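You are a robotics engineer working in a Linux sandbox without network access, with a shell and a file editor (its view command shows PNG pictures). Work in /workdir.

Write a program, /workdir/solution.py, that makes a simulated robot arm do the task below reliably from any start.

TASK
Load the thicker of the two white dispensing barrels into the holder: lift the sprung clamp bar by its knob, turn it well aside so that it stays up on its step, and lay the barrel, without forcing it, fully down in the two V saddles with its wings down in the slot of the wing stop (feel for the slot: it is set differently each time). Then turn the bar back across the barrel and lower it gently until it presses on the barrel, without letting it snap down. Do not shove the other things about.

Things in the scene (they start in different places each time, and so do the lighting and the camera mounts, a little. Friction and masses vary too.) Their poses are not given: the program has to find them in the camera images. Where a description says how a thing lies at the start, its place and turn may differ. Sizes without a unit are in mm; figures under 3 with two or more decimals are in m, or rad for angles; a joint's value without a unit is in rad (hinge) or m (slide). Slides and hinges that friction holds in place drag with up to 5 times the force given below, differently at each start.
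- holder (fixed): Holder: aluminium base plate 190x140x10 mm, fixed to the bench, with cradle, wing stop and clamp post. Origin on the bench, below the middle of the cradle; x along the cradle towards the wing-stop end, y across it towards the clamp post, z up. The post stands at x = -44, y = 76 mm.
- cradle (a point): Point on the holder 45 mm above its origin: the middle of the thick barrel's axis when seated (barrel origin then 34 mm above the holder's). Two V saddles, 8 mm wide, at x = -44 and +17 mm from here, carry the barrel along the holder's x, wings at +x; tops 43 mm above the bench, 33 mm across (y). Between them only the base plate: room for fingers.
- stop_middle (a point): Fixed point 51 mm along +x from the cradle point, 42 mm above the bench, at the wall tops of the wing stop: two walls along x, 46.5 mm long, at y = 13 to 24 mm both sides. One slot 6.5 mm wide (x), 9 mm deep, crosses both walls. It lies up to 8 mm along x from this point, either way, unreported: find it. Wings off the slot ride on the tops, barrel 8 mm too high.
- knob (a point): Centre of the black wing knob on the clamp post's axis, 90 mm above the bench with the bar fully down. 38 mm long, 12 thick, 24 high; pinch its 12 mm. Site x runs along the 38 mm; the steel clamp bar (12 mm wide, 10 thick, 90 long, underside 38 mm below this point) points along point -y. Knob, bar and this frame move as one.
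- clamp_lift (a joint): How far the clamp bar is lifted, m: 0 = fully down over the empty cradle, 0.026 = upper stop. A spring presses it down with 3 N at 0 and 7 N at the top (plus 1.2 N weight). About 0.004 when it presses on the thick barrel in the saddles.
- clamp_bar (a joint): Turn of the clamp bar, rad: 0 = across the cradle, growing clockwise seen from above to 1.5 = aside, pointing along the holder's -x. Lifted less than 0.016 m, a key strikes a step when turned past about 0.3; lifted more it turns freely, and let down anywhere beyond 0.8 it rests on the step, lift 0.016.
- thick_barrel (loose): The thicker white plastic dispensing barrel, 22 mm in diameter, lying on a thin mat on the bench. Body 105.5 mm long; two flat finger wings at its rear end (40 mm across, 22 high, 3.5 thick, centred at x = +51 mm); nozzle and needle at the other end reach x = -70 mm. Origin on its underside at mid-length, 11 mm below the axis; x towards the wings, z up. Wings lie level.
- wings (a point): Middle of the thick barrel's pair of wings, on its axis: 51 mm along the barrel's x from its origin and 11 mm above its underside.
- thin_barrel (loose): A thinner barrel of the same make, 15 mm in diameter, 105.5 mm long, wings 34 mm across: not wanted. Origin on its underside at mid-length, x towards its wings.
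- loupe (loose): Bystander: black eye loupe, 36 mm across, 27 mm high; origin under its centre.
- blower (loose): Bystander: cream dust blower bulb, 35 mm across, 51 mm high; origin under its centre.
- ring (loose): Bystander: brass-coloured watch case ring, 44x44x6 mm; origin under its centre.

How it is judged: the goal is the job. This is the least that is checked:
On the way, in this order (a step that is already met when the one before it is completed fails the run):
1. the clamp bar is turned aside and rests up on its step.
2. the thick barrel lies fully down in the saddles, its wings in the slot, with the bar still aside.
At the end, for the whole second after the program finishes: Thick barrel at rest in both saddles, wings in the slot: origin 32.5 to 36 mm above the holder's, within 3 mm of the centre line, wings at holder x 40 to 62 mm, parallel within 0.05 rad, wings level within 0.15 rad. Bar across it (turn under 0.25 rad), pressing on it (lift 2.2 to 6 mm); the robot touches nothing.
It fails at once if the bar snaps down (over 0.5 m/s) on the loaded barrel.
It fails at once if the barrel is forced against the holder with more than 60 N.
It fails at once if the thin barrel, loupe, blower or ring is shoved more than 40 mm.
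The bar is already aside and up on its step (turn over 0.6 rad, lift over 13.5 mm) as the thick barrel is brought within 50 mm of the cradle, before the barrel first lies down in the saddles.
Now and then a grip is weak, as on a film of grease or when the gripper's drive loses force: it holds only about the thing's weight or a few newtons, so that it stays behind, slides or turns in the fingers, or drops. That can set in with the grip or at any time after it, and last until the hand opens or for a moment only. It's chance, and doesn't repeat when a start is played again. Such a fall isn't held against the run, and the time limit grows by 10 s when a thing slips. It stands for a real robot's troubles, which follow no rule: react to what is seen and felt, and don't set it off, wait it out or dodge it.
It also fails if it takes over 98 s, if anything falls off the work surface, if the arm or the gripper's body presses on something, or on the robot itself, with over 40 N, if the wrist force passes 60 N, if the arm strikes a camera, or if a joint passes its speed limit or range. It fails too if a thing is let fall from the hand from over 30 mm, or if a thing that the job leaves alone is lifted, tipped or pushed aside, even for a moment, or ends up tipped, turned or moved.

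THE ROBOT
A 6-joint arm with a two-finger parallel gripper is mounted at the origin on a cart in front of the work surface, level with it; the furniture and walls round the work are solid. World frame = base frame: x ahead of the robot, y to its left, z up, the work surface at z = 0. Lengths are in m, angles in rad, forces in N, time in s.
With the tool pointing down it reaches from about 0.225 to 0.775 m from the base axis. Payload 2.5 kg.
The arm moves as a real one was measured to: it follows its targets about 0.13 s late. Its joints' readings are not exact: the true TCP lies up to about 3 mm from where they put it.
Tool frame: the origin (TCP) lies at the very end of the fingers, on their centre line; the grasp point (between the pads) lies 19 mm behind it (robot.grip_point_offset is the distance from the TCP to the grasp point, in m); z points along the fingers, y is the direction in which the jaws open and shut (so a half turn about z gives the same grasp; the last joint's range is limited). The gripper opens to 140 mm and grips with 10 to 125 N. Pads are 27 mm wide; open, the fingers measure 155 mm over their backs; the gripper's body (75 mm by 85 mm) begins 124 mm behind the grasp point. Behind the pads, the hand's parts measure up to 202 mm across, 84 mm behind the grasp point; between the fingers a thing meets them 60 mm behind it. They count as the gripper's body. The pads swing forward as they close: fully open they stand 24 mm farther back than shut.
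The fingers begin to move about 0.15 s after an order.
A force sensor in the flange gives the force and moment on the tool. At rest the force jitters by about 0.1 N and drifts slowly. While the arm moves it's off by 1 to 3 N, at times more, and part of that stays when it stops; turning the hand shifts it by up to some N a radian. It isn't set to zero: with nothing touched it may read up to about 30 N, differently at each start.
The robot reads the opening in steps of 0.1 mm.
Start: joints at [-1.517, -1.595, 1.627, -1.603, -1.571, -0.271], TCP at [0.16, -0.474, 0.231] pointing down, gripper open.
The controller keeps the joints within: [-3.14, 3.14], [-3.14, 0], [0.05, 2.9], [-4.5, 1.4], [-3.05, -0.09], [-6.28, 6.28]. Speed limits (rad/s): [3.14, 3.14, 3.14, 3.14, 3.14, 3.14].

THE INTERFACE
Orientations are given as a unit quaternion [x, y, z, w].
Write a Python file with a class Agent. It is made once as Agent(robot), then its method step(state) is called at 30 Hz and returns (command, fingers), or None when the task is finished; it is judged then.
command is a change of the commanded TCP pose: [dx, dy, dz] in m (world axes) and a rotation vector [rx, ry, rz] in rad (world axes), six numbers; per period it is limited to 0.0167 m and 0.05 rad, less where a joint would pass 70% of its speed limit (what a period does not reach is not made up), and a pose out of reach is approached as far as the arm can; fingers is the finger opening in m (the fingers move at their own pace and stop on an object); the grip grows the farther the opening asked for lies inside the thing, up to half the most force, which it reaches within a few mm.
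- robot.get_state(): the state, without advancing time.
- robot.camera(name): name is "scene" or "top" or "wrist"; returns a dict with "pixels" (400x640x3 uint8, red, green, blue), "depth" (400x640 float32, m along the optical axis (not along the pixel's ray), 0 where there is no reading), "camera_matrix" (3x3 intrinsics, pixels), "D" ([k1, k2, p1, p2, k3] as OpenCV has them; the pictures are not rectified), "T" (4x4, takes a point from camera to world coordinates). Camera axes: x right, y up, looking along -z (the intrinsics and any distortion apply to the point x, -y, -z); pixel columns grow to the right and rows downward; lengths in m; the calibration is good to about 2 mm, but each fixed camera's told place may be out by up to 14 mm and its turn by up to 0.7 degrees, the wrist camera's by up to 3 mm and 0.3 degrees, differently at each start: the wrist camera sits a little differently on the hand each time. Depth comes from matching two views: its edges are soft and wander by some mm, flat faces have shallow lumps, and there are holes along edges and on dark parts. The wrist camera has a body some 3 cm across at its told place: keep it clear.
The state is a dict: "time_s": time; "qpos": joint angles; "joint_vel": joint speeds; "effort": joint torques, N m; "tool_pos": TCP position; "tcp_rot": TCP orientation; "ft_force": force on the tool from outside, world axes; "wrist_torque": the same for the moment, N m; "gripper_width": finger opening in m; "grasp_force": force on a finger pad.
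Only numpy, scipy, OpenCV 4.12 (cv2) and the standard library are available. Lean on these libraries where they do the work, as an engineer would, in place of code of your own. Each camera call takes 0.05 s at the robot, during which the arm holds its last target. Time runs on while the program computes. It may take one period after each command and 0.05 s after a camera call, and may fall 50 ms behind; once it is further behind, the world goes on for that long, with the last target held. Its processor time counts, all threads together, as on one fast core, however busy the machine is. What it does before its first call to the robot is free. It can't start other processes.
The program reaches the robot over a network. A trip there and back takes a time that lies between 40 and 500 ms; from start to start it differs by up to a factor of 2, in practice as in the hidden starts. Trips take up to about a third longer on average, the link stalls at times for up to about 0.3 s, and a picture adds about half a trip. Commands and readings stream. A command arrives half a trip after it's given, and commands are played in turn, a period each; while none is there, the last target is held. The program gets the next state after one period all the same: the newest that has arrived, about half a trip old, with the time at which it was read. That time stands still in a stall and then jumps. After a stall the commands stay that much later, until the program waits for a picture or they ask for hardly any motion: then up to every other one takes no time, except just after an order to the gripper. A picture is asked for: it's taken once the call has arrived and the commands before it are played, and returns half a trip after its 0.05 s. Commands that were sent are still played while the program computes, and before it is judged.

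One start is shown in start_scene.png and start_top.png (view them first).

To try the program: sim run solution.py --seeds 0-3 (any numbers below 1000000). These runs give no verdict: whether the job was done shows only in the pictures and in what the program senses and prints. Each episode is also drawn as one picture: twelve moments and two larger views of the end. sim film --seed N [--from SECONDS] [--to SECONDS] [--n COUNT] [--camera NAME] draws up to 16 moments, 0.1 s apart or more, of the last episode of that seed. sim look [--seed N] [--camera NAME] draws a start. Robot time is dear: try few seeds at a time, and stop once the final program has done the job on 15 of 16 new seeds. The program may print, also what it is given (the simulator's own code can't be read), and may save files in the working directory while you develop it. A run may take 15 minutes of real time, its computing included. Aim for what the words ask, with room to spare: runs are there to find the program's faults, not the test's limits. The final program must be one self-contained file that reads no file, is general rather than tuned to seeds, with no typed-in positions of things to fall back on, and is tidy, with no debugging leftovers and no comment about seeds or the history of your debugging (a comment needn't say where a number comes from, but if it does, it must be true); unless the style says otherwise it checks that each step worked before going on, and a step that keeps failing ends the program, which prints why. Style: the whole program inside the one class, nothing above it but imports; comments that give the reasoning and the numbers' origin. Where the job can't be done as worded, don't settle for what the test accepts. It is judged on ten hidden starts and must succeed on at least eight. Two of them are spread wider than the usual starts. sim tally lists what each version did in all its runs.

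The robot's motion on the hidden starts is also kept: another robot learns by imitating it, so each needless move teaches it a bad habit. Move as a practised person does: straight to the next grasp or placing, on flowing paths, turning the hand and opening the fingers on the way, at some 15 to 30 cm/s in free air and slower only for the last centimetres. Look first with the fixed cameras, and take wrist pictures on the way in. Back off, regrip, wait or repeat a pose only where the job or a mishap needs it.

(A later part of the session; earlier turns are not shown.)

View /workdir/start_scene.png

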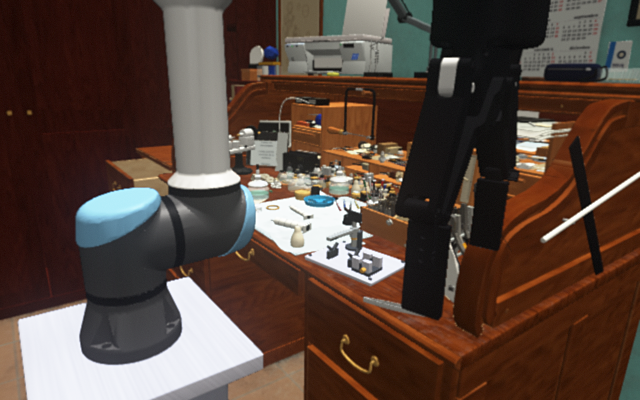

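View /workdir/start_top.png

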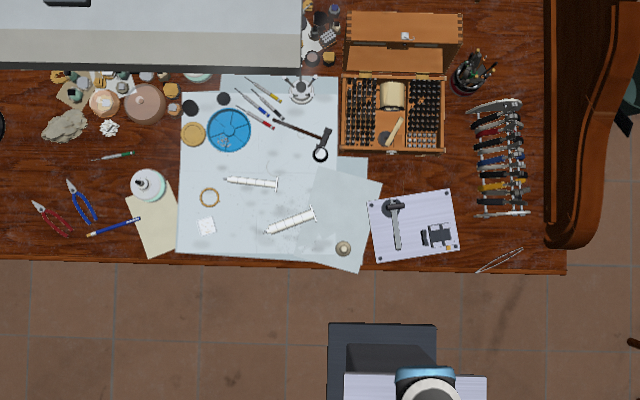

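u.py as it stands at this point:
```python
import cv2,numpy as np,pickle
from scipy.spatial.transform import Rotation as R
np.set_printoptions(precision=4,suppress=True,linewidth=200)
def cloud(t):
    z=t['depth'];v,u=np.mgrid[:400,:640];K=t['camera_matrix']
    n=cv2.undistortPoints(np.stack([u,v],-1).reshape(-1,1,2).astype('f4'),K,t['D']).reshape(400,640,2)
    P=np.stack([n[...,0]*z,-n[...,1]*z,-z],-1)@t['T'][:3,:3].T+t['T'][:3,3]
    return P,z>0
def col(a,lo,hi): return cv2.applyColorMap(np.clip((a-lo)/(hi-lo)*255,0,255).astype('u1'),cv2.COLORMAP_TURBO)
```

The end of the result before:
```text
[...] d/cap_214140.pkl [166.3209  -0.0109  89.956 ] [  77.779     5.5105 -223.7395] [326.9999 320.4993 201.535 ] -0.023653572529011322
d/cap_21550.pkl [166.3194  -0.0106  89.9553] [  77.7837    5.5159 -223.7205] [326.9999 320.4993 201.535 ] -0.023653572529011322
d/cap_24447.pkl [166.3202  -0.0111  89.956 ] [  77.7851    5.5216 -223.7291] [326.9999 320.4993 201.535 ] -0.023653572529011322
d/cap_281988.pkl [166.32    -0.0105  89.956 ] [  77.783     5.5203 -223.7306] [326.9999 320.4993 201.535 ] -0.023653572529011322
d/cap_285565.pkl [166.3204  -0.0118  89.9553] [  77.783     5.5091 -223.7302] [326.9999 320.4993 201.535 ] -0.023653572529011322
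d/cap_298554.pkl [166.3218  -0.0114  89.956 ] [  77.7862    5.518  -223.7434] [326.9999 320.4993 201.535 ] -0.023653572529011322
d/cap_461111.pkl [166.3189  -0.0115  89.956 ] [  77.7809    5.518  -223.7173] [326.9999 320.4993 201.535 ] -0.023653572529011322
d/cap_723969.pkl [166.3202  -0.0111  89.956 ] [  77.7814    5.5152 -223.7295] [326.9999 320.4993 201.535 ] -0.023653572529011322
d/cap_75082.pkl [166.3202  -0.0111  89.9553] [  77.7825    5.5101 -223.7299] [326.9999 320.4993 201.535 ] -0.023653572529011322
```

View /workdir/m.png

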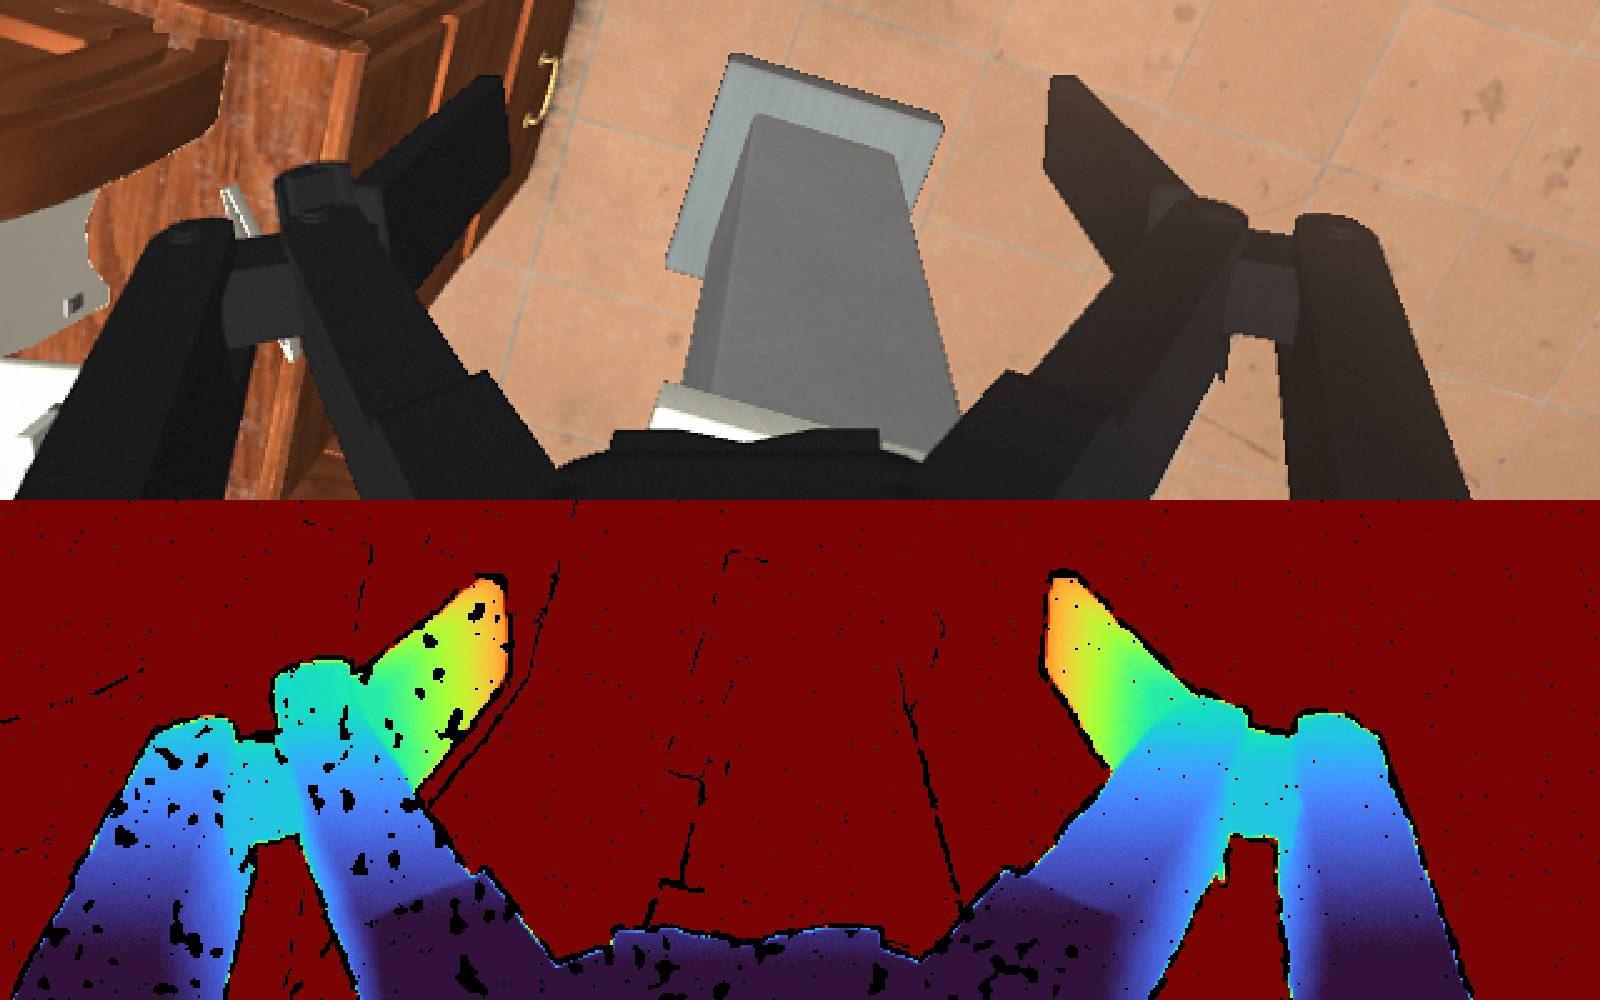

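```bash
cd /workdir; cat >> u.py <<'E'
def proj(t,P):
    T=t['T'];c=(P-T[:3,3])@T[:3,:3];x=c[...,0]/-c[...,2];y=c[...,1]/c[...,2]
    f=1+t['D'][0]*(x*x+y*y);K=t['camera_matrix']
    return (K[0,0]*x*f+K[0,2]).astype('f4'),(K[1,1]*y*f+K[1,2]).astype('f4')
E
python3 -c "
from u import *
import glob
rows=[];rows2=[]
for f in sorted(glob.glob('d/cap*')):
  d=pickle.load(open(f,'rb'))
  st=d['st'];Rt=R.from_quat(st['tcp_rot']).as_matrix();w=d['wrist']
  ims=[]
  for s in (-1,1):
    X,Y=np.meshgrid(np.arange(25,-25,-.2),np.arange(-20,20,.2)+70*s,indexing='ij')
    P=np.stack([X,Y,X*0-24],-1)/1e3@Rt.T+st['tool_pos']
    im=cv2.remap(w['pixels'][:,:,::-1].copy(),*proj(w,P),1)
    im=cv2.convertScaleAbs(im,alpha=2)
    im[:,100]=(0,255,0);im[125-67]=im[125+67]=(0,255,0);ims.append(im)
  rows.append(np.hstack(ims))
  P,m=cloud(w);Q=(P-st['tool_pos'])@Rt*1e3
  o=[]
  for s in (-1,1):
    k=m&(abs(Q[...,0])<8)&(Q[...,2]>-70)&(Q[...,2]<-35)&(Q[...,1]*s>50)&(Q[...,1]*s<90)
    o.append(np.median(Q[k][:,1]))
  print(f,o,np.mean(o),o[1]-o[0])
cv2.imwrite('m.png',np.vstack([np.hstack(rows[i:i+4]) for i in (0,4,8)]))
"
```

View /workdir/m.png

```text
d/cap0.pkl [np.float64(-68.3552927189204), np.float64(71.82706179604995)] 1.7358845385647754 140.18235451497034
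d/cap_115719.pkl [np.float64(-68.00401255673063), np.float64(71.83767462136335)] 1.9168310323163595 139.841687178094
d/cap_167120.pkl [np.float64(-69.61307873777437), np.float64(70.23843342081341)] 0.3126773415195174 139.85151215858778
d/cap_214140.pkl [np.float64(-70.92895560522827), np.float64(69.27679292092762)] -0.8260813421503244 140.2057485261559
d/cap_21550.pkl [np.float64(-69.83477570822342), np.float64(70.129129786666)] 0.14717703922129033 139.96390549488942
d/cap_24447.pkl [np.float64(-68.61220721456168), np.float64(71.53369239413863)] 1.4607425897884738 140.1458996087003
d/cap_281988.pkl [np.float64(-68.83338267630245), np.float64(70.93853992135418)] 1.0525786225258642 139.7719225976566
d/cap_285565.pkl [np.float64(-68.17492778079736), np.float64(71.91256410702535)] 1.8688181631139926 140.0874918878227
d/cap_298554.pkl [np.float64(-68.02450406452341), np.float64(72.40191228159543)] 2.188704108536008 140.42641634611886
d/cap_461111.pkl [np.float64(-67.98616720318282), np.float64(71.8339946835819)] 1.923913740199545 139.8201618867647
d/cap_723969.pkl [np.float64(-69.02113206019726), np.float64(71.0396893503363)] 1.0092786450695215 140.06082141053355
d/cap_75082.pkl [np.float64(-70.90687015445388), np.float64(69.09367530022894)] -0.906597427112473 140.00054545468282
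```

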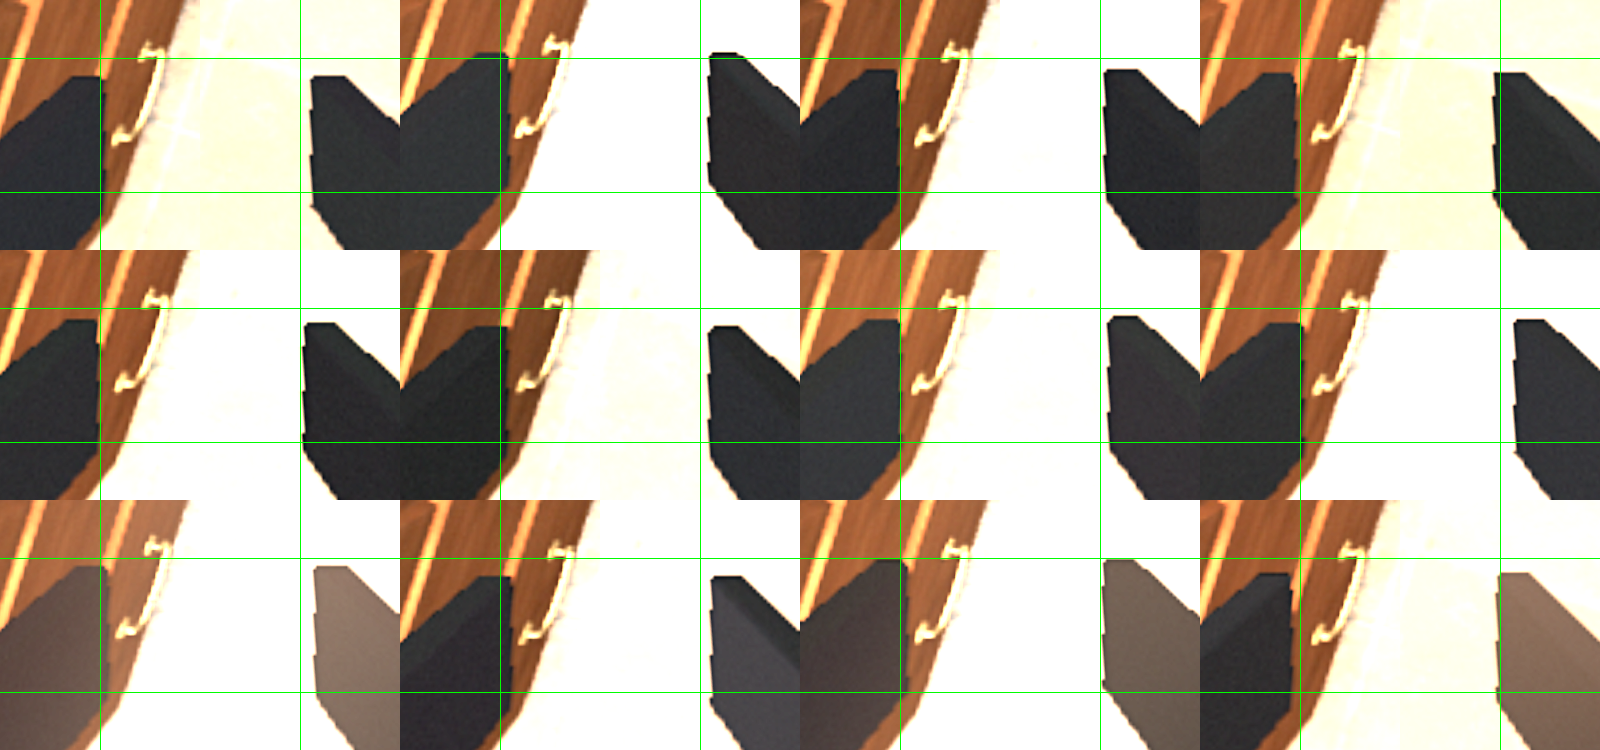

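```bash
cd /workdir; cat > t1.py <<'E'
from u import *
import glob,time
def hmap(t,x0,x1,y0,y1,res):
    P,m=cloud(t);P=P[m]
    P=P[(P[:,0]>x0)&(P[:,0]<x1)&(P[:,1]>y0)&(P[:,1]<y1)]
    S=P[::7];A=np.c_[S[:,:2],np.ones(len(S))];c=np.zeros(3)
    for tol in (.03,.015,.008,.004,.003):
        k=abs(S[:,2]-A@c)<tol;c=np.linalg.lstsq(A[k],S[k,2],rcond=None)[0]
    P[:,2]-=P[:,:2]@c[:2]+c[2]
    nx,ny=int((x1-x0)/res)+1,int((y1-y0)/res)+1
    i=((P[:,1]-y0)/res+.5).astype(int)*nx+((P[:,0]-x0)/res+.5).astype(int)
    n=np.bincount(i,minlength=nx*ny).reshape(ny,nx).astype('f4');s=np.bincount(i,np.clip(P[:,2],-.0,.12),nx*ny).reshape(ny,nx).astype('f4')
    return cv2.GaussianBlur(s,(0,0),.6)/(cv2.GaussianBlur(n,(0,0),.6)+1e-6),c
if __name__=='__main__':
  ims=[]
  for f in sorted(glob.glob('d/cap*')):
    d=pickle.load(open(f,'rb'));H,c=hmap(d['top'],.3,.75,-.15,.65,.002);print(c)
    ims.append(col(H,0,.04))
  cv2.imwrite('m.png',cv2.resize(np.vstack([np.hstack(ims[i:i+6]) for i in (0,6)]),None,fx=1.4,fy=1.4))
E
python3 t1.py
```

View /workdir/m.png

```text
[0.0001 0.0005 0.0038]
[ 0.0025 -0.0004 -0.0038]
[ 0.0153  0.0017 -0.0092]
[ 0.0029  0.0122 -0.0078]
[0.0065 0.0005 0.0073]
[0.0083 0.0047 0.0063]
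[ 0.0038 -0.0097  0.0053]
[ 0.0074 -0.0073  0.0084]
[ 0.0041 -0.0022  0.0009]
[-0.0013 -0.0009  0.0021]
[ 0.0006  0.0023 -0.0116]
[ 0.0028  0.0103 -0.0085]
```

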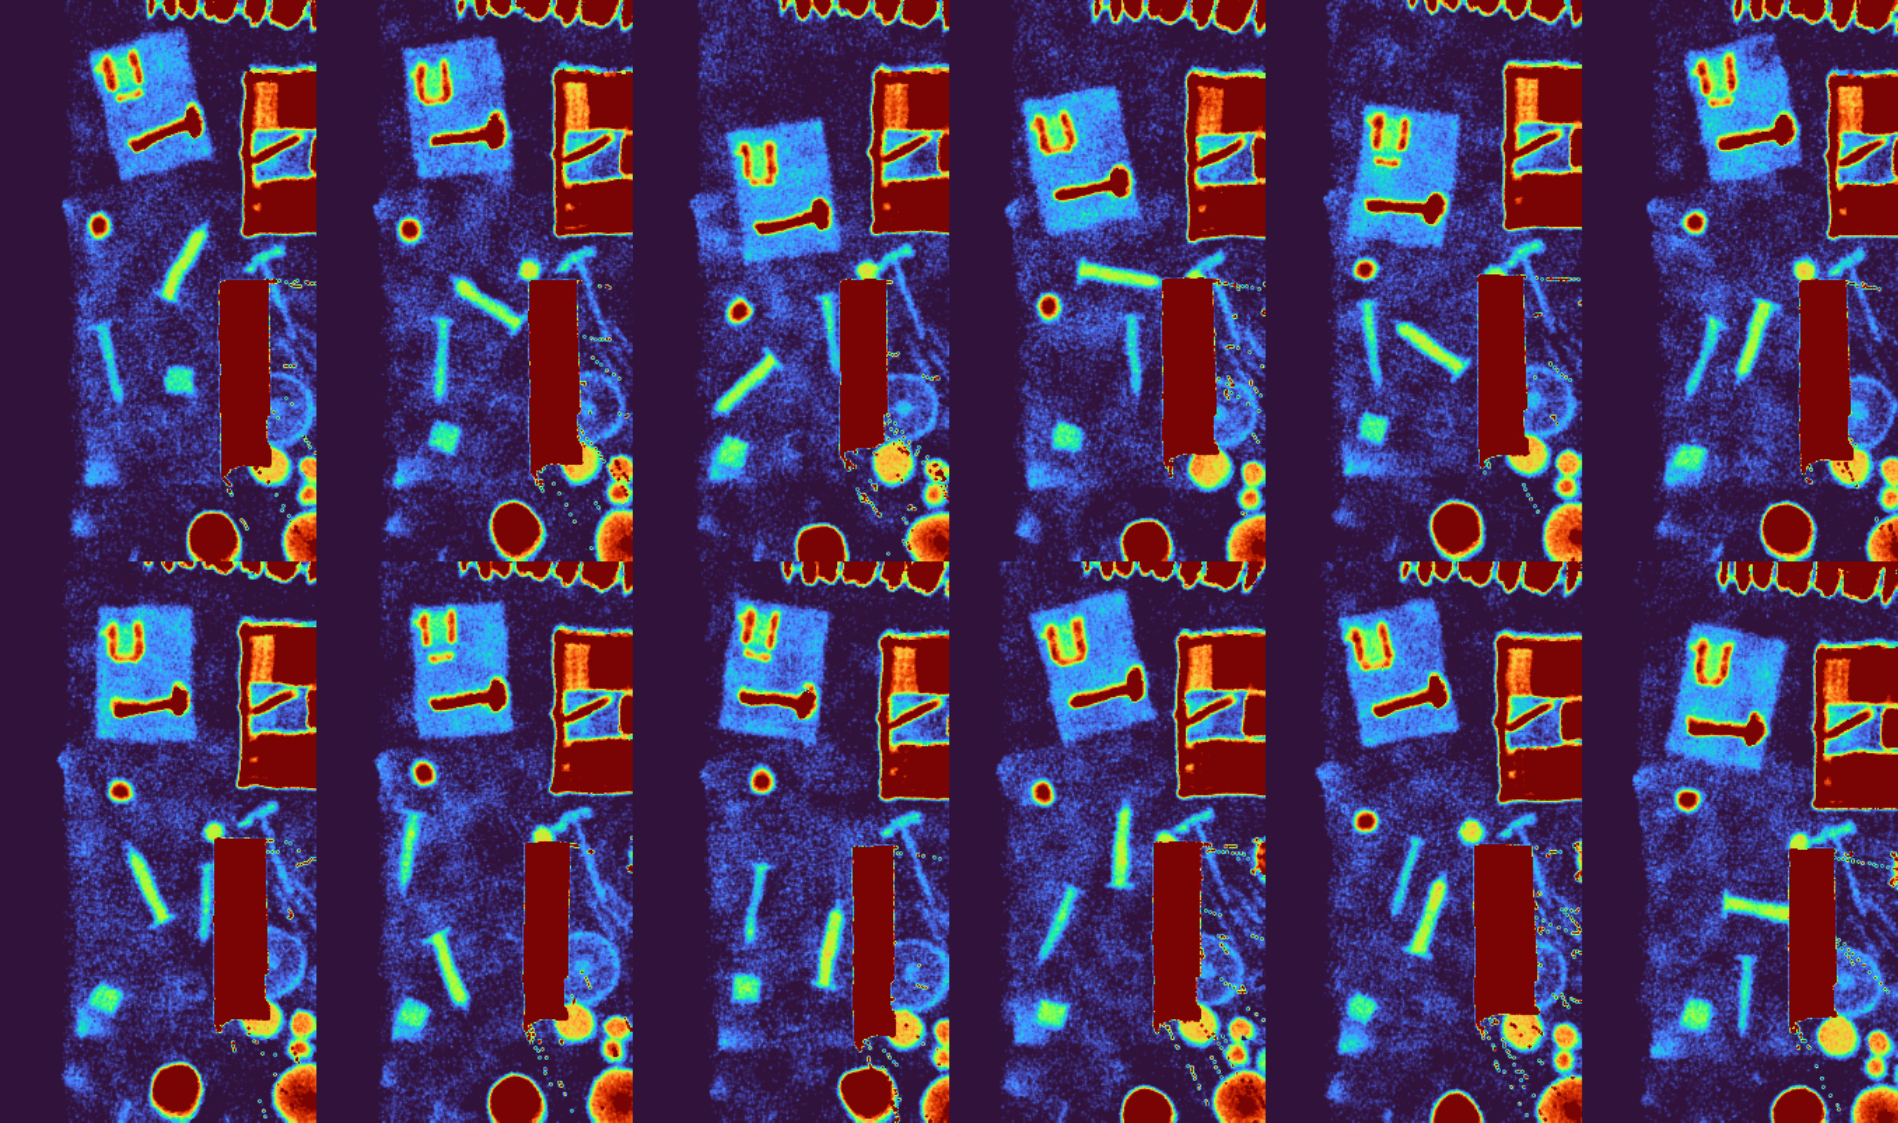

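```bash
cd /workdir; cat > ex.py <<'E'
import numpy as np, cv2, pickle
from scipy.spatial.transform import Rotation as R
class Agent:
    def __init__(s, robot):
        s.r=robot; s.st=robot.get_state(); s.p=s.st['tool_pos'].copy()
        M=R.from_quat(s.st['tcp_rot']).as_matrix(); s.psi=np.arctan2(M[1,0],M[0,0]); s.w=.14
        s.id=int(abs(s.st['ft_force'][0])*1e5); s.d={}; s.log=[]; s.g=s.run()
    def cloud(s,t):
        z=t['depth'];v,u=np.nonzero(z>0);z=z[v,u]
        n=cv2.undistortPoints(np.stack([u,v],-1).reshape(-1,1,2).astype('f4'),t['camera_matrix'],t['D'])[:,0]
        return np.stack([n[:,0]*z,-n[:,1]*z,-z],-1)@t['T'][:3,:3].T+t['T'][:3,3]
    def hmap(s,P,x0,x1,y0,y1,res):
        P=P[(P[:,0]>x0)&(P[:,0]<x1)&(P[:,1]>y0)&(P[:,1]<y1)&(abs(P[:,2])<.15)]
        S=P[::7];A=np.c_[S[:,:2],np.ones(len(S))];c=np.zeros(3)
        for tol in (.03,.015,.008,.004,.003):
            k=abs(S[:,2]-A@c)<tol;c=np.linalg.lstsq(A[k],S[k,2],rcond=None)[0]
        P[:,2]-=P[:,:2]@c[:2]+c[2]
        nx,ny=int((x1-x0)/res)+2,int((y1-y0)/res)+2
        i=((P[:,1]-y0)/res+.5).astype(int)*nx+((P[:,0]-x0)/res+.5).astype(int)
        n=np.bincount(i,minlength=nx*ny).reshape(ny,nx).astype('f4');t=np.bincount(i,np.clip(P[:,2],0,.12),nx*ny).reshape(ny,nx).astype('f4')
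        return cv2.GaussianBlur(t,(0,0),.6)/(cv2.GaussianBlur(n,(0,0),.6)+1e-6)
    def match(s,H,res,model,half,yaws):
        n=int(half/res);Y,X=np.mgrid[-n:n+1,-n:n+1]*res*1e3;best=[]
        for a in yaws:
            h,m=model(X*np.cos(a)+Y*np.sin(a),Y*np.cos(a)-X*np.sin(a))
            h=cv2.GaussianBlur(h.astype('f4')/1e3,(0,0),.002/res)
            e=cv2.matchTemplate(H,h,cv2.TM_SQDIFF,mask=m.astype('f4'))/m.sum()
            v,_,l,_=cv2.minMaxLoc(e);best.append((np.sqrt(abs(v))*1e3,(l[0]+n)*res,(l[1]+n)*res,a))
        return min(best)
    def holder(s,x,y):
        h=10.*((abs(x)<95)&(abs(y-30)<70))
        h[(abs(x-51)<23)&(abs(y)<24)]=20;h[(abs(x-51)<23)&(abs(abs(y)-18.5)<5.5)]=42
        h[(abs(x-17)<4)&(abs(y)<16)]=38;h[(abs(x+44)<7)&(abs(y-35)<48)]=45
        return h,(abs(x)<102)&(abs(y-30)<77)
    def barrel(s,x,y):
        h=np.where((abs(x)<53)&(abs(y)<11),11+np.sqrt(np.maximum(121-y*y,0)),0)
        h[(abs(x-51)<2)&(abs(y)<20)]=22;h[(x<-52)&(x>-64)&(abs(y)<4)]=15
        return h,(abs(x+3)<70)&(abs(y)<23)
    def move(s,p,psi,w,T):
        p0,a0=s.p.copy(),s.psi;s.w=w;n=int(T*30)
        for k in range(1,n+1):
            u=k/n;u=u*u*(3-2*u);q=p0+(p-p0)*u;a=a0+(psi-a0)*u
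            d=np.r_[q-s.p,0,0,a-s.psi];s.p=q;s.psi=a;yield d
    def wait(s,T):
        for k in range(int(T*30)): yield np.zeros(6)
    def pic(s,n,c='wrist'): s.d[n]=s.r.camera(c);s.d[n+'_st']=s.r.get_state()
    def run(s):
        s.pic('top','top');s.pic('w0')
        H=s.hmap(s.cloud(s.d['top']),.2,.8,-.25,.65,.003)
        e,x,y,a=s.match(np.minimum(H,.045),.003,s.holder,.15,np.radians(np.arange(-180,180,5)));x+=.2;y-=.25
        eb,xb,yb,ab=s.match(H,.003,s.barrel,.08,np.radians(np.arange(-180,180,5)));xb+=.2;yb-=.25
        print(s.id,e,x,y,a,eb,xb,yb,ab);s.d['h']=(x,y,a);s.d['b']=(xb,yb,ab)
        Rh=R.from_euler('z',a);o=np.array([x,y,0])
        yield from s.move(o+Rh.apply([-.044,.076,.15]),a,.04,2.8)
        s.pic('k0');yield from s.wait(.6);s.pic('k1')
        yield from s.move(o+Rh.apply([-.044,.076,.15]),a-1.4,.04,1.5);yield from s.wait(.6);s.pic('k2')
        yield from s.move(o+Rh.apply([-.013,0,.13]),a,.04,1.5);yield from s.wait(.6);s.pic('c')
        ab=(ab+2.3+np.pi)%(2*np.pi)-np.pi-2.3
        yield from s.move(np.array([xb,yb,.13]),ab,.04,3.3)
        yield from s.move(np.array([xb,yb,.09]),ab,.04,.5);yield from s.wait(.6);s.pic('b0')
        s.d['log']=s.log;pickle.dump(s.d,open('d/ex_%d.pkl'%s.id,'wb'))
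    def step(s,st):
        s.st=st;d=next(s.g,None);s.log.append((st,s.p.copy(),s.psi))
        return None if d is None else (d,s.w)
E
sim run ex.py --seeds 1-3; python3 -c "
from u import *
import glob
for f in sorted(glob.glob('d/ex*'))[:1]:
  d=pickle.load(open(f,'rb'))
  g=lambda n:d[n]['pixels'][:,:,::-1]
  cv2.imwrite('m.png',cv2.resize(np.vstack([np.hstack([g('k0'),g('k2')]),np.hstack([g('c'),g('b0')])]),None,fx=1.5,fy=1.5))
"
```

View /workdir/m.png

```text
seed 1: ran (14.92 s, 0.57 s of it while the program computed)
  peaks (forces smoothed over 0.04 s; joint_speed as a share of its limit): {'wrist_N': 0.76, 'joint_speed': 0.47}
  printed:
    75082 6.672477564578924 0.47600000000000003 0.04099999999999998 -1.3962634015954636 3.022406741259118 0.554 0.347 -2.9670597283903604
seed 2: ran (15.01 s, 0.47 s of it while the program computed)
  peaks (forces smoothed over 0.04 s; joint_speed as a share of its limit): {'wrist_N': 0.76, 'joint_speed': 0.46}
  printed:
    24447 6.761502180988794 0.503 0.01100000000000001 -1.7453292519943295 2.9117348503524805 0.545 0.33199999999999996 -1.2217304763960306
seed 3: ran (15.16 s, 0.55 s of it while the program computed)
  peaks (forces smoothed over 0.04 s; joint_speed as a share of its limit): {'wrist_N': 0.74, 'joint_speed': 0.56}
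  printed:
    281988 7.015665643019142 0.48200000000000004 0.014000000000000012 -1.6580627893946132 2.485213158368197 0.512 0.31700000000000006 1.1344640137963142
seed 1 drawn, picture: /workdir/pics/film_15_1.png
seed 2 drawn, picture: /workdir/pics/film_15_2.png
seed 3 drawn, picture: /workdir/pics/film_15_3.png
3 run
```

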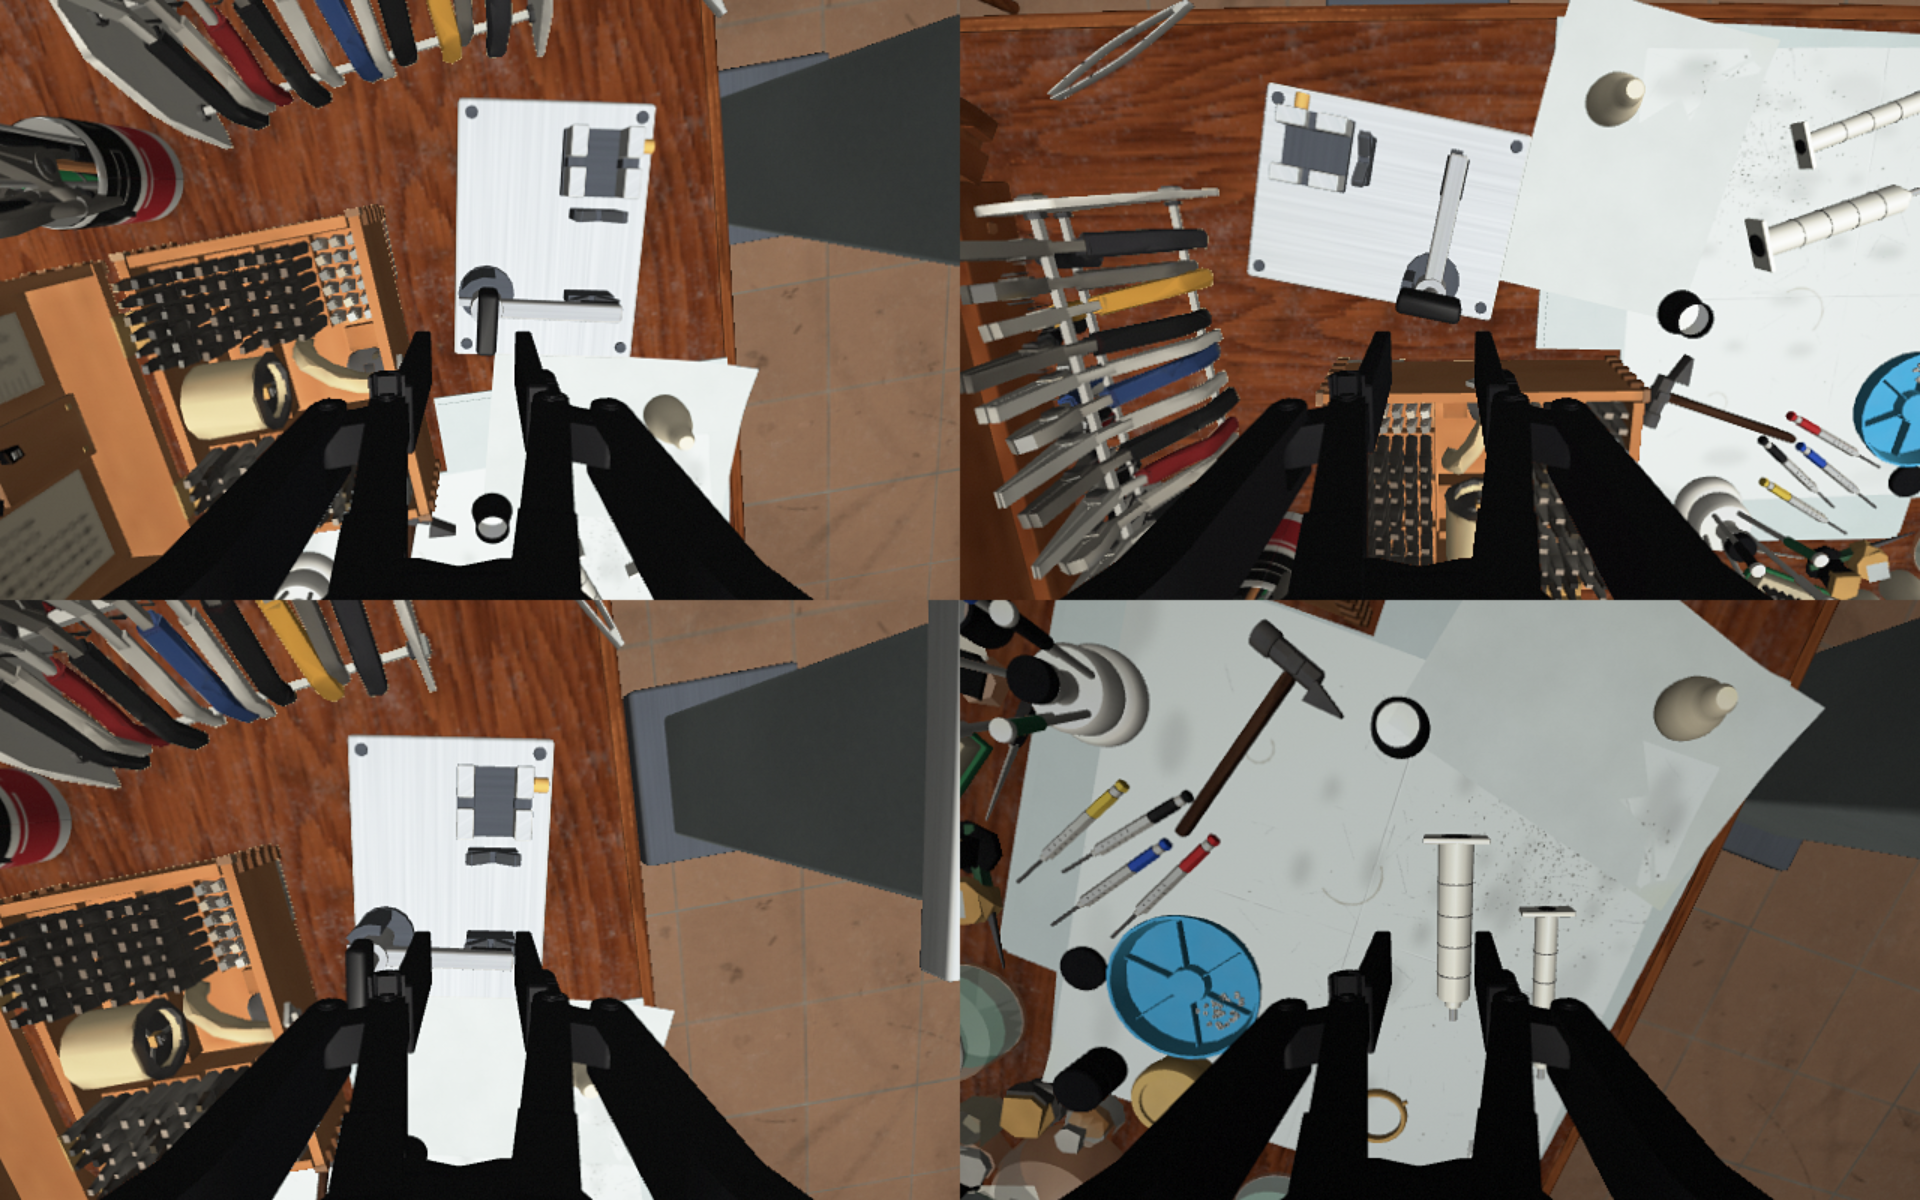

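```bash
cd /workdir; cat > t2.py <<'E'
from u import *
import glob
from scipy import ndimage as ni
def ortho(t,o,a,z,xr,yr,res):
    X,Y=np.meshgrid(np.arange(*xr,res),np.arange(*yr,res))
    P=R.from_euler('z',a).apply(np.stack([X,Y,X*0+z],-1).reshape(-1,3)/1e3).reshape(*X.shape,3)+o
    return cv2.remap(t['pixels'][:,:,::-1].copy(),*proj(t,P),1)
if __name__=='__main__':
 rows=[]
 for f in sorted(glob.glob('d/ex*')):
  d=pickle.load(open(f,'rb'));x,y,a=d['h'];o=np.array([x,y,0]);print(f)
  for n in ('k0','k1','k2','c'):
    t=d[n];P,m=cloud(t);Q=R.from_euler('z',-a).apply(P[m]-o)*1e3
    S=Q[(abs(Q[:,0])<80)&(abs(Q[:,1]-30)<60)];A=np.c_[S[:,:2],np.ones(len(S))];c=np.array([0,0,10.])
    for tol in (6,3,1.5,1):
        k=abs(S[:,2]-A@c)<tol;c=np.linalg.lstsq(A[k],S[k,2],rcond=None)[0]
    im=ortho(t,o,a,c[2],(-110,110),(-60,120),.25);g=im.mean(2)
    L,N=ni.label(g<.6*np.median(g[300:400,400:500]));cs=[]
    for i,s in enumerate(ni.find_objects(L)):
        A_=(L[s]==i+1).sum()/16
        if 30<A_<90: cs.append(np.r_[np.array(ni.center_of_mass(L==i+1))[::-1]*.25+[-110,-60],A_])
    print(n,c,(S[k,2]-A[k]@c).std(),np.round(cs,1).tolist())
    if n=='k1':
        H=np.zeros((180,220));ii=(Q[:,1]+60).astype(int);jj=(Q[:,0]+110).astype(int);k=(ii>=0)&(ii<180)&(jj>=0)&(jj<220);np.maximum.at(H,(ii[k],jj[k]),Q[k,2])
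        H=cv2.dilate(H,np.ones((2,2)))
        rows.append(np.hstack([ortho(t,o,a,c[2]+32,(-110,110),(-60,120),1/3),ortho(t,o,a,c[2]+92,(-110,110),(-60,120),1/3),cv2.resize(col(H,0,110),None,fx=3,fy=3,interpolation=0)]))
 cv2.imwrite('m.png',np.vstack(rows))
E
python3 t2.py
python3 -c "
from u import *
d=pickle.load(open('d/ex_24447.pkl','rb'))
for st,p,a in d['log'][::6]: print(round(st['time_s'],2),(st['tool_pos']-p)*1e3,np.round(st['ft_force'],2),np.round(st['wrist_torque'],3),round(st['gripper_width'],4))
"
```

View /workdir/m.png

```text
d/ex_24447.pkl
k0 [ 0.0009 -0.002   8.9821] 0.518449147934455 [[84.8, -45.2, 53.1], [-86.0, -41.2, 56.9], [87.4, 75.5, 53.9], [-83.3, 79.2, 57.9]]
k1 [ 0.001  -0.0015  9.0496] 0.5196720984028559 [[84.9, -45.2, 57.1], [-85.7, -41.3, 57.8], [87.6, 75.4, 53.7], [-83.1, 79.1, 56.4]]
k2 [-0.0003 -0.0004  8.8421] 0.5202988811447599 [[86.5, -39.9, 57.4], [-84.4, -36.0, 53.5], [-39.2, -12.3, 89.1], [-52.1, -6.7, 35.8], [89.2, 80.8, 55.6], [-81.7, 84.7, 59.4]]
c [ 0.0019 -0.004   8.9356] 0.5103718566821154 [[84.6, -44.8, 54.3], [87.3, 75.6, 52.9]]
d/ex_281988.pkl
k0 [-0.0012  0.0026 11.1996] 0.5208391771185423 [[-90.4, -44.8, 57.8], [79.2, -28.7, 52.8], [67.7, 91.1, 53.5]]
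k1 [ 0.0003  0.0027 11.2566] 0.5155465003762735 [[-90.5, -44.7, 58.8], [79.2, -28.7, 53.3], [67.8, 91.1, 55.1]]
k2 [ 0.0036  0.0024 11.4815] 0.5213643511309916 [[-89.3, -42.6, 53.6], [80.3, -26.5, 55.3], [-71.7, -9.4, 32.2], [-100.7, 77.1, 58.8], [69.0, 93.5, 59.2]]
c [-0.0006  0.003  11.4262] 0.5085713627620251 [[50.3, -31.3, 38.6], [78.7, -28.7, 54.2], [67.3, 91.1, 53.1]]
d/ex_75082.pkl
k0 [ 0.0002  0.0019 10.3308] 0.5159411651067825 [[-63.2, -27.5, 51.3], [106.5, -17.1, 49.1], [99.6, 102.8, 51.6]]
k1 [ 0.0002  0.0016 10.4151] 0.5140610668725867 [[-63.2, -27.4, 52.5], [106.5, -17.2, 49.4], [-37.7, -4.1, 75.8], [99.6, 102.9, 51.6]]
k2 [ 0.0026  0.0029 10.4537] 0.518467774579528 [[-59.2, -25.5, 46.6], [-37.7, 8.7, 47.4], [-66.6, 94.4, 53.6], [103.7, 105.1, 55.9]]
c [-0.0002  0.0008 10.4982] 0.5059402315895294 [[106.2, -17.3, 50.6], [99.0, 102.8, 53.6]]
0.0 [-0.1797 -0.2172  0.0342] [-0.24 -1.98 -8.38] [ 0.043 -0.126  0.03 ] 0.1401
0.97 [-8.1716 -9.8933  1.5525] [-0.67 -2.22 -7.9 ] [-0.005 -0.098  0.027] 0.1401
1.18 [-20.7659 -25.1209   3.9011] [-1.3  -3.25 -8.49] [-0.023 -0.073  0.03 ] 0.0989
1.37 [-33.0554 -40.1319   6.2831] [-0.77 -3.26 -9.38] [-0.03  -0.068  0.031] 0.051
1.57 [-42.2634 -51.527    8.1178] [-1.27 -2.23 -8.28] [-0.017 -0.076  0.031] 0.04
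1.77 [-49.1004 -60.1043   9.4956] [-0.21 -3.32 -9.22] [ 0.005 -0.093  0.038] 0.04
1.97 [-53.6528 -65.9     10.3844] [-0.42 -2.02 -8.01] [ 0.021 -0.097  0.036] 0.04
2.17 [-55.9369 -68.8848  10.8405] [-0.92 -2.5  -8.22] [ 0.017 -0.114  0.044] 0.04
2.37 [-55.9897 -69.0606  10.8602] [-1.02 -1.99 -8.29] [ 0.017 -0.115  0.043] 0.04
2.57 [-53.7855 -66.3566  10.4805] [-0.6  -2.91 -7.66] [ 0.029 -0.136  0.036] 0.04
2.77 [-49.2683 -60.739    9.6481] [-0.62 -1.49 -9.69] [ 0.025 -0.149  0.05 ] 0.04
2.97 [-42.4073 -52.2011   8.3413] [-0.31 -3.2  -7.72] [ 0.033 -0.164  0.058] 0.04
3.17 [-31.9121 -39.215    6.2789] [-0.17 -3.22 -8.25] [ 0.032 -0.162  0.048] 0.04
3.37 [-21.6744 -26.5271   4.2199] [-0.41 -2.74 -8.26] [ 0.046 -0.192  0.035] 0.04
3.57 [-7.9858 -9.7202  1.4965] [-0.41 -1.81 -8.22] [ 0.052 -0.175  0.041] 0.04
3.95 [-0.0599 -0.0378 -0.0191] [-0.94 -2.68 -7.78] [-0.022 -0.117  0.047] 0.04
4.15 [-0.0041 -0.0024  0.0024] [-0.93 -2.72 -7.93] [-0.011 -0.12   0.041] 0.04
4.35 [-0.0039 -0.0066  0.0001] [-0.93 -2.85 -7.91] [-0.018 -0.119  0.041] 0.04
4.72 [-0.0043 -0.0024 -0.0044] [-0.6  -2.91 -7.79] [-0.017 -0.133  0.043] 0.04
4.92 [-0.0036  0.0017 -0.0044] [-1.2  -3.25 -8.43] [-0.011 -0.122  0.04 ] 0.04
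5.12 [ 0.001  -0.0032  0.0082] [-0.98 -3.74 -8.81] [-0.033 -0.132  0.057] 0.04
5.33 [-0.0041 -0.0024  0.0024] [-1.49 -3.06 -8.89] [-0.053 -0.113  0.052] 0.04
5.53 [-0.0041 -0.0024  0.0024] [-3.02 -2.9  -8.6 ] [-0.097 -0.109  0.056] 0.04
5.72 [-0.0041 -0.0024  0.0024] [-1.55 -3.38 -7.8 ] [-0.103 -0.05   0.04 ] 0.04
5.93 [-0.0043 -0.0024 -0.0044] [-2.99 -3.57 -8.75] [-0.113 -0.04   0.037] 0.04
6.13 [-0.0041 -0.0024  0.0024] [-2.55 -2.78 -8.4 ] [-0.097 -0.018  0.031] 0.04
6.33 [0.0016 0.0009 0.0082] [-1.98 -3.1  -8.49] [-0.097 -0.008  0.026] 0.04
6.53 [-0.0038 -0.0094 -0.0044] [-2.25 -3.15 -8.59] [-0.119 -0.012  0.036] 0.04
6.9 [1.7807 0.3848 0.4403] [-2.21 -3.01 -8.58] [-0.1    0.     0.027] 0.04
7.1 [9.0066 1.9185 2.224 ] [-2.41 -2.81 -8.19] [-0.103 -0.038  0.037] 0.04
7.3 [15.3556  3.3034  3.8059] [-1.54 -2.79 -7.9 ] [-0.116 -0.056  0.027] 0.04
7.51 [18.3769  3.9398  4.5826] [-1.01 -3.01 -9.01] [-0.119 -0.057  0.034] 0.04
7.71 [19.0488  4.0864  4.7702] [-1.49 -3.19 -9.08] [-0.101 -0.093  0.029] 0.04
7.9 [17.6003  3.7756  4.4265] [-2.52 -3.98 -8.43] [-0.066 -0.116  0.04 ] 0.04
8.1 [12.628   2.7154  3.1835] [-0.25 -3.34 -6.99] [-0.054 -0.101  0.046] 0.04
8.3 [4.9192 1.0599 1.256 ] [-0.89 -2.14 -8.49] [-0.021 -0.105  0.029] 0.04
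8.5 [0.4603 0.1012 0.1483] [-0.03 -3.17 -8.66] [-0.011 -0.102  0.054] 0.04
8.7 [0.0175 0.0025 0.0066] [-0.33 -3.12 -8.45] [-0.008 -0.113  0.044] 0.04
8.9 [-0.0231 -0.095  -0.0075] [-0.2  -2.99 -8.79] [-0.006 -0.131  0.047] 0.04
9.29 [-0.5565 -4.2267 -0.0025] [-0.23 -3.31 -8.68] [-0.036 -0.128  0.034] 0.04
9.49 [ -1.4367 -11.1853  -0.0031] [-0.71 -3.51 -8.42] [-0.031 -0.119  0.058] 0.04
9.68 [ -2.2827 -17.8678   0.0012] [-0.13 -3.28 -8.47] [-0.027 -0.126  0.051] 0.04
9.88 [ -2.9653 -23.3033   0.0048] [-0.63 -3.06 -9.24] [-0.044 -0.131  0.053] 0.04
10.08 [ -3.5172 -27.7136   0.0083] [-0.6  -3.14 -8.58] [-0.028 -0.136  0.051] 0.04
10.28 [ -3.9364 -31.0737  -0.046 ] [-0.46 -3.09 -8.55] [-0.01  -0.131  0.051] 0.04
10.48 [ -4.2295 -33.4185   0.0192] [-1.1  -2.93 -8.92] [ 0.005 -0.141  0.041] 0.04
10.69 [ -4.2312 -33.5842   0.0188] [ 0.53 -1.9  -8.24] [ 0.008 -0.131  0.046] 0.04
10.88 [ -4.3967 -34.9943   0.0341] [-1.11 -3.39 -8.29] [ 0.002 -0.145  0.055] 0.04
11.09 [ -4.1498 -33.0798   0.0362] [-0.83 -2.49 -7.94] [ 0.03  -0.124  0.039] 0.04
11.28 [ -4.0768 -32.4353   0.0311] [-1.18 -1.91 -7.59] [ 0.036 -0.129  0.041] 0.04
11.49 [ -3.5969 -28.5649   0.0259] [-0.37 -2.93 -9.07] [ 0.039 -0.132  0.039] 0.04
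11.69 [ -3.1273 -24.8099   0.0259] [-0.33 -2.73 -8.67] [ 0.057 -0.137  0.04 ] 0.04
11.88 [ -2.6438 -20.8424   0.011 ] [-0.08 -2.98 -8.33] [ 0.058 -0.144  0.045] 0.04
12.08 [ -1.8995 -14.9224   0.0494] [ 0.03 -2.07 -8.79] [ 0.063 -0.142  0.032] 0.04
12.29 [-0.976  -7.564  -0.0091] [ 0.1  -2.52 -8.51] [ 0.061 -0.132  0.04 ] 0.04
12.49 [-0.1937 -1.3782  6.9914] [-0.02 -2.82 -8.67] [ 0.074 -0.145  0.033] 0.04
12.68 [ 0.1409 -0.0111 25.3624] [-0.46 -2.47 -6.78] [ 0.055 -0.127  0.04 ] 0.04
12.88 [ 0.0836  0.0245 16.0771] [-0.08 -1.39 -8.27] [ 0.044 -0.141  0.018] 0.04
13.08 [-0.1315 -0.0585  1.4986] [ 0.14 -2.26 -9.1 ] [ 0.054 -0.15   0.052] 0.04
13.28 [-0.0296 -0.0027  0.0458] [-0.21 -2.4  -8.23] [ 0.059 -0.137  0.037] 0.04
```

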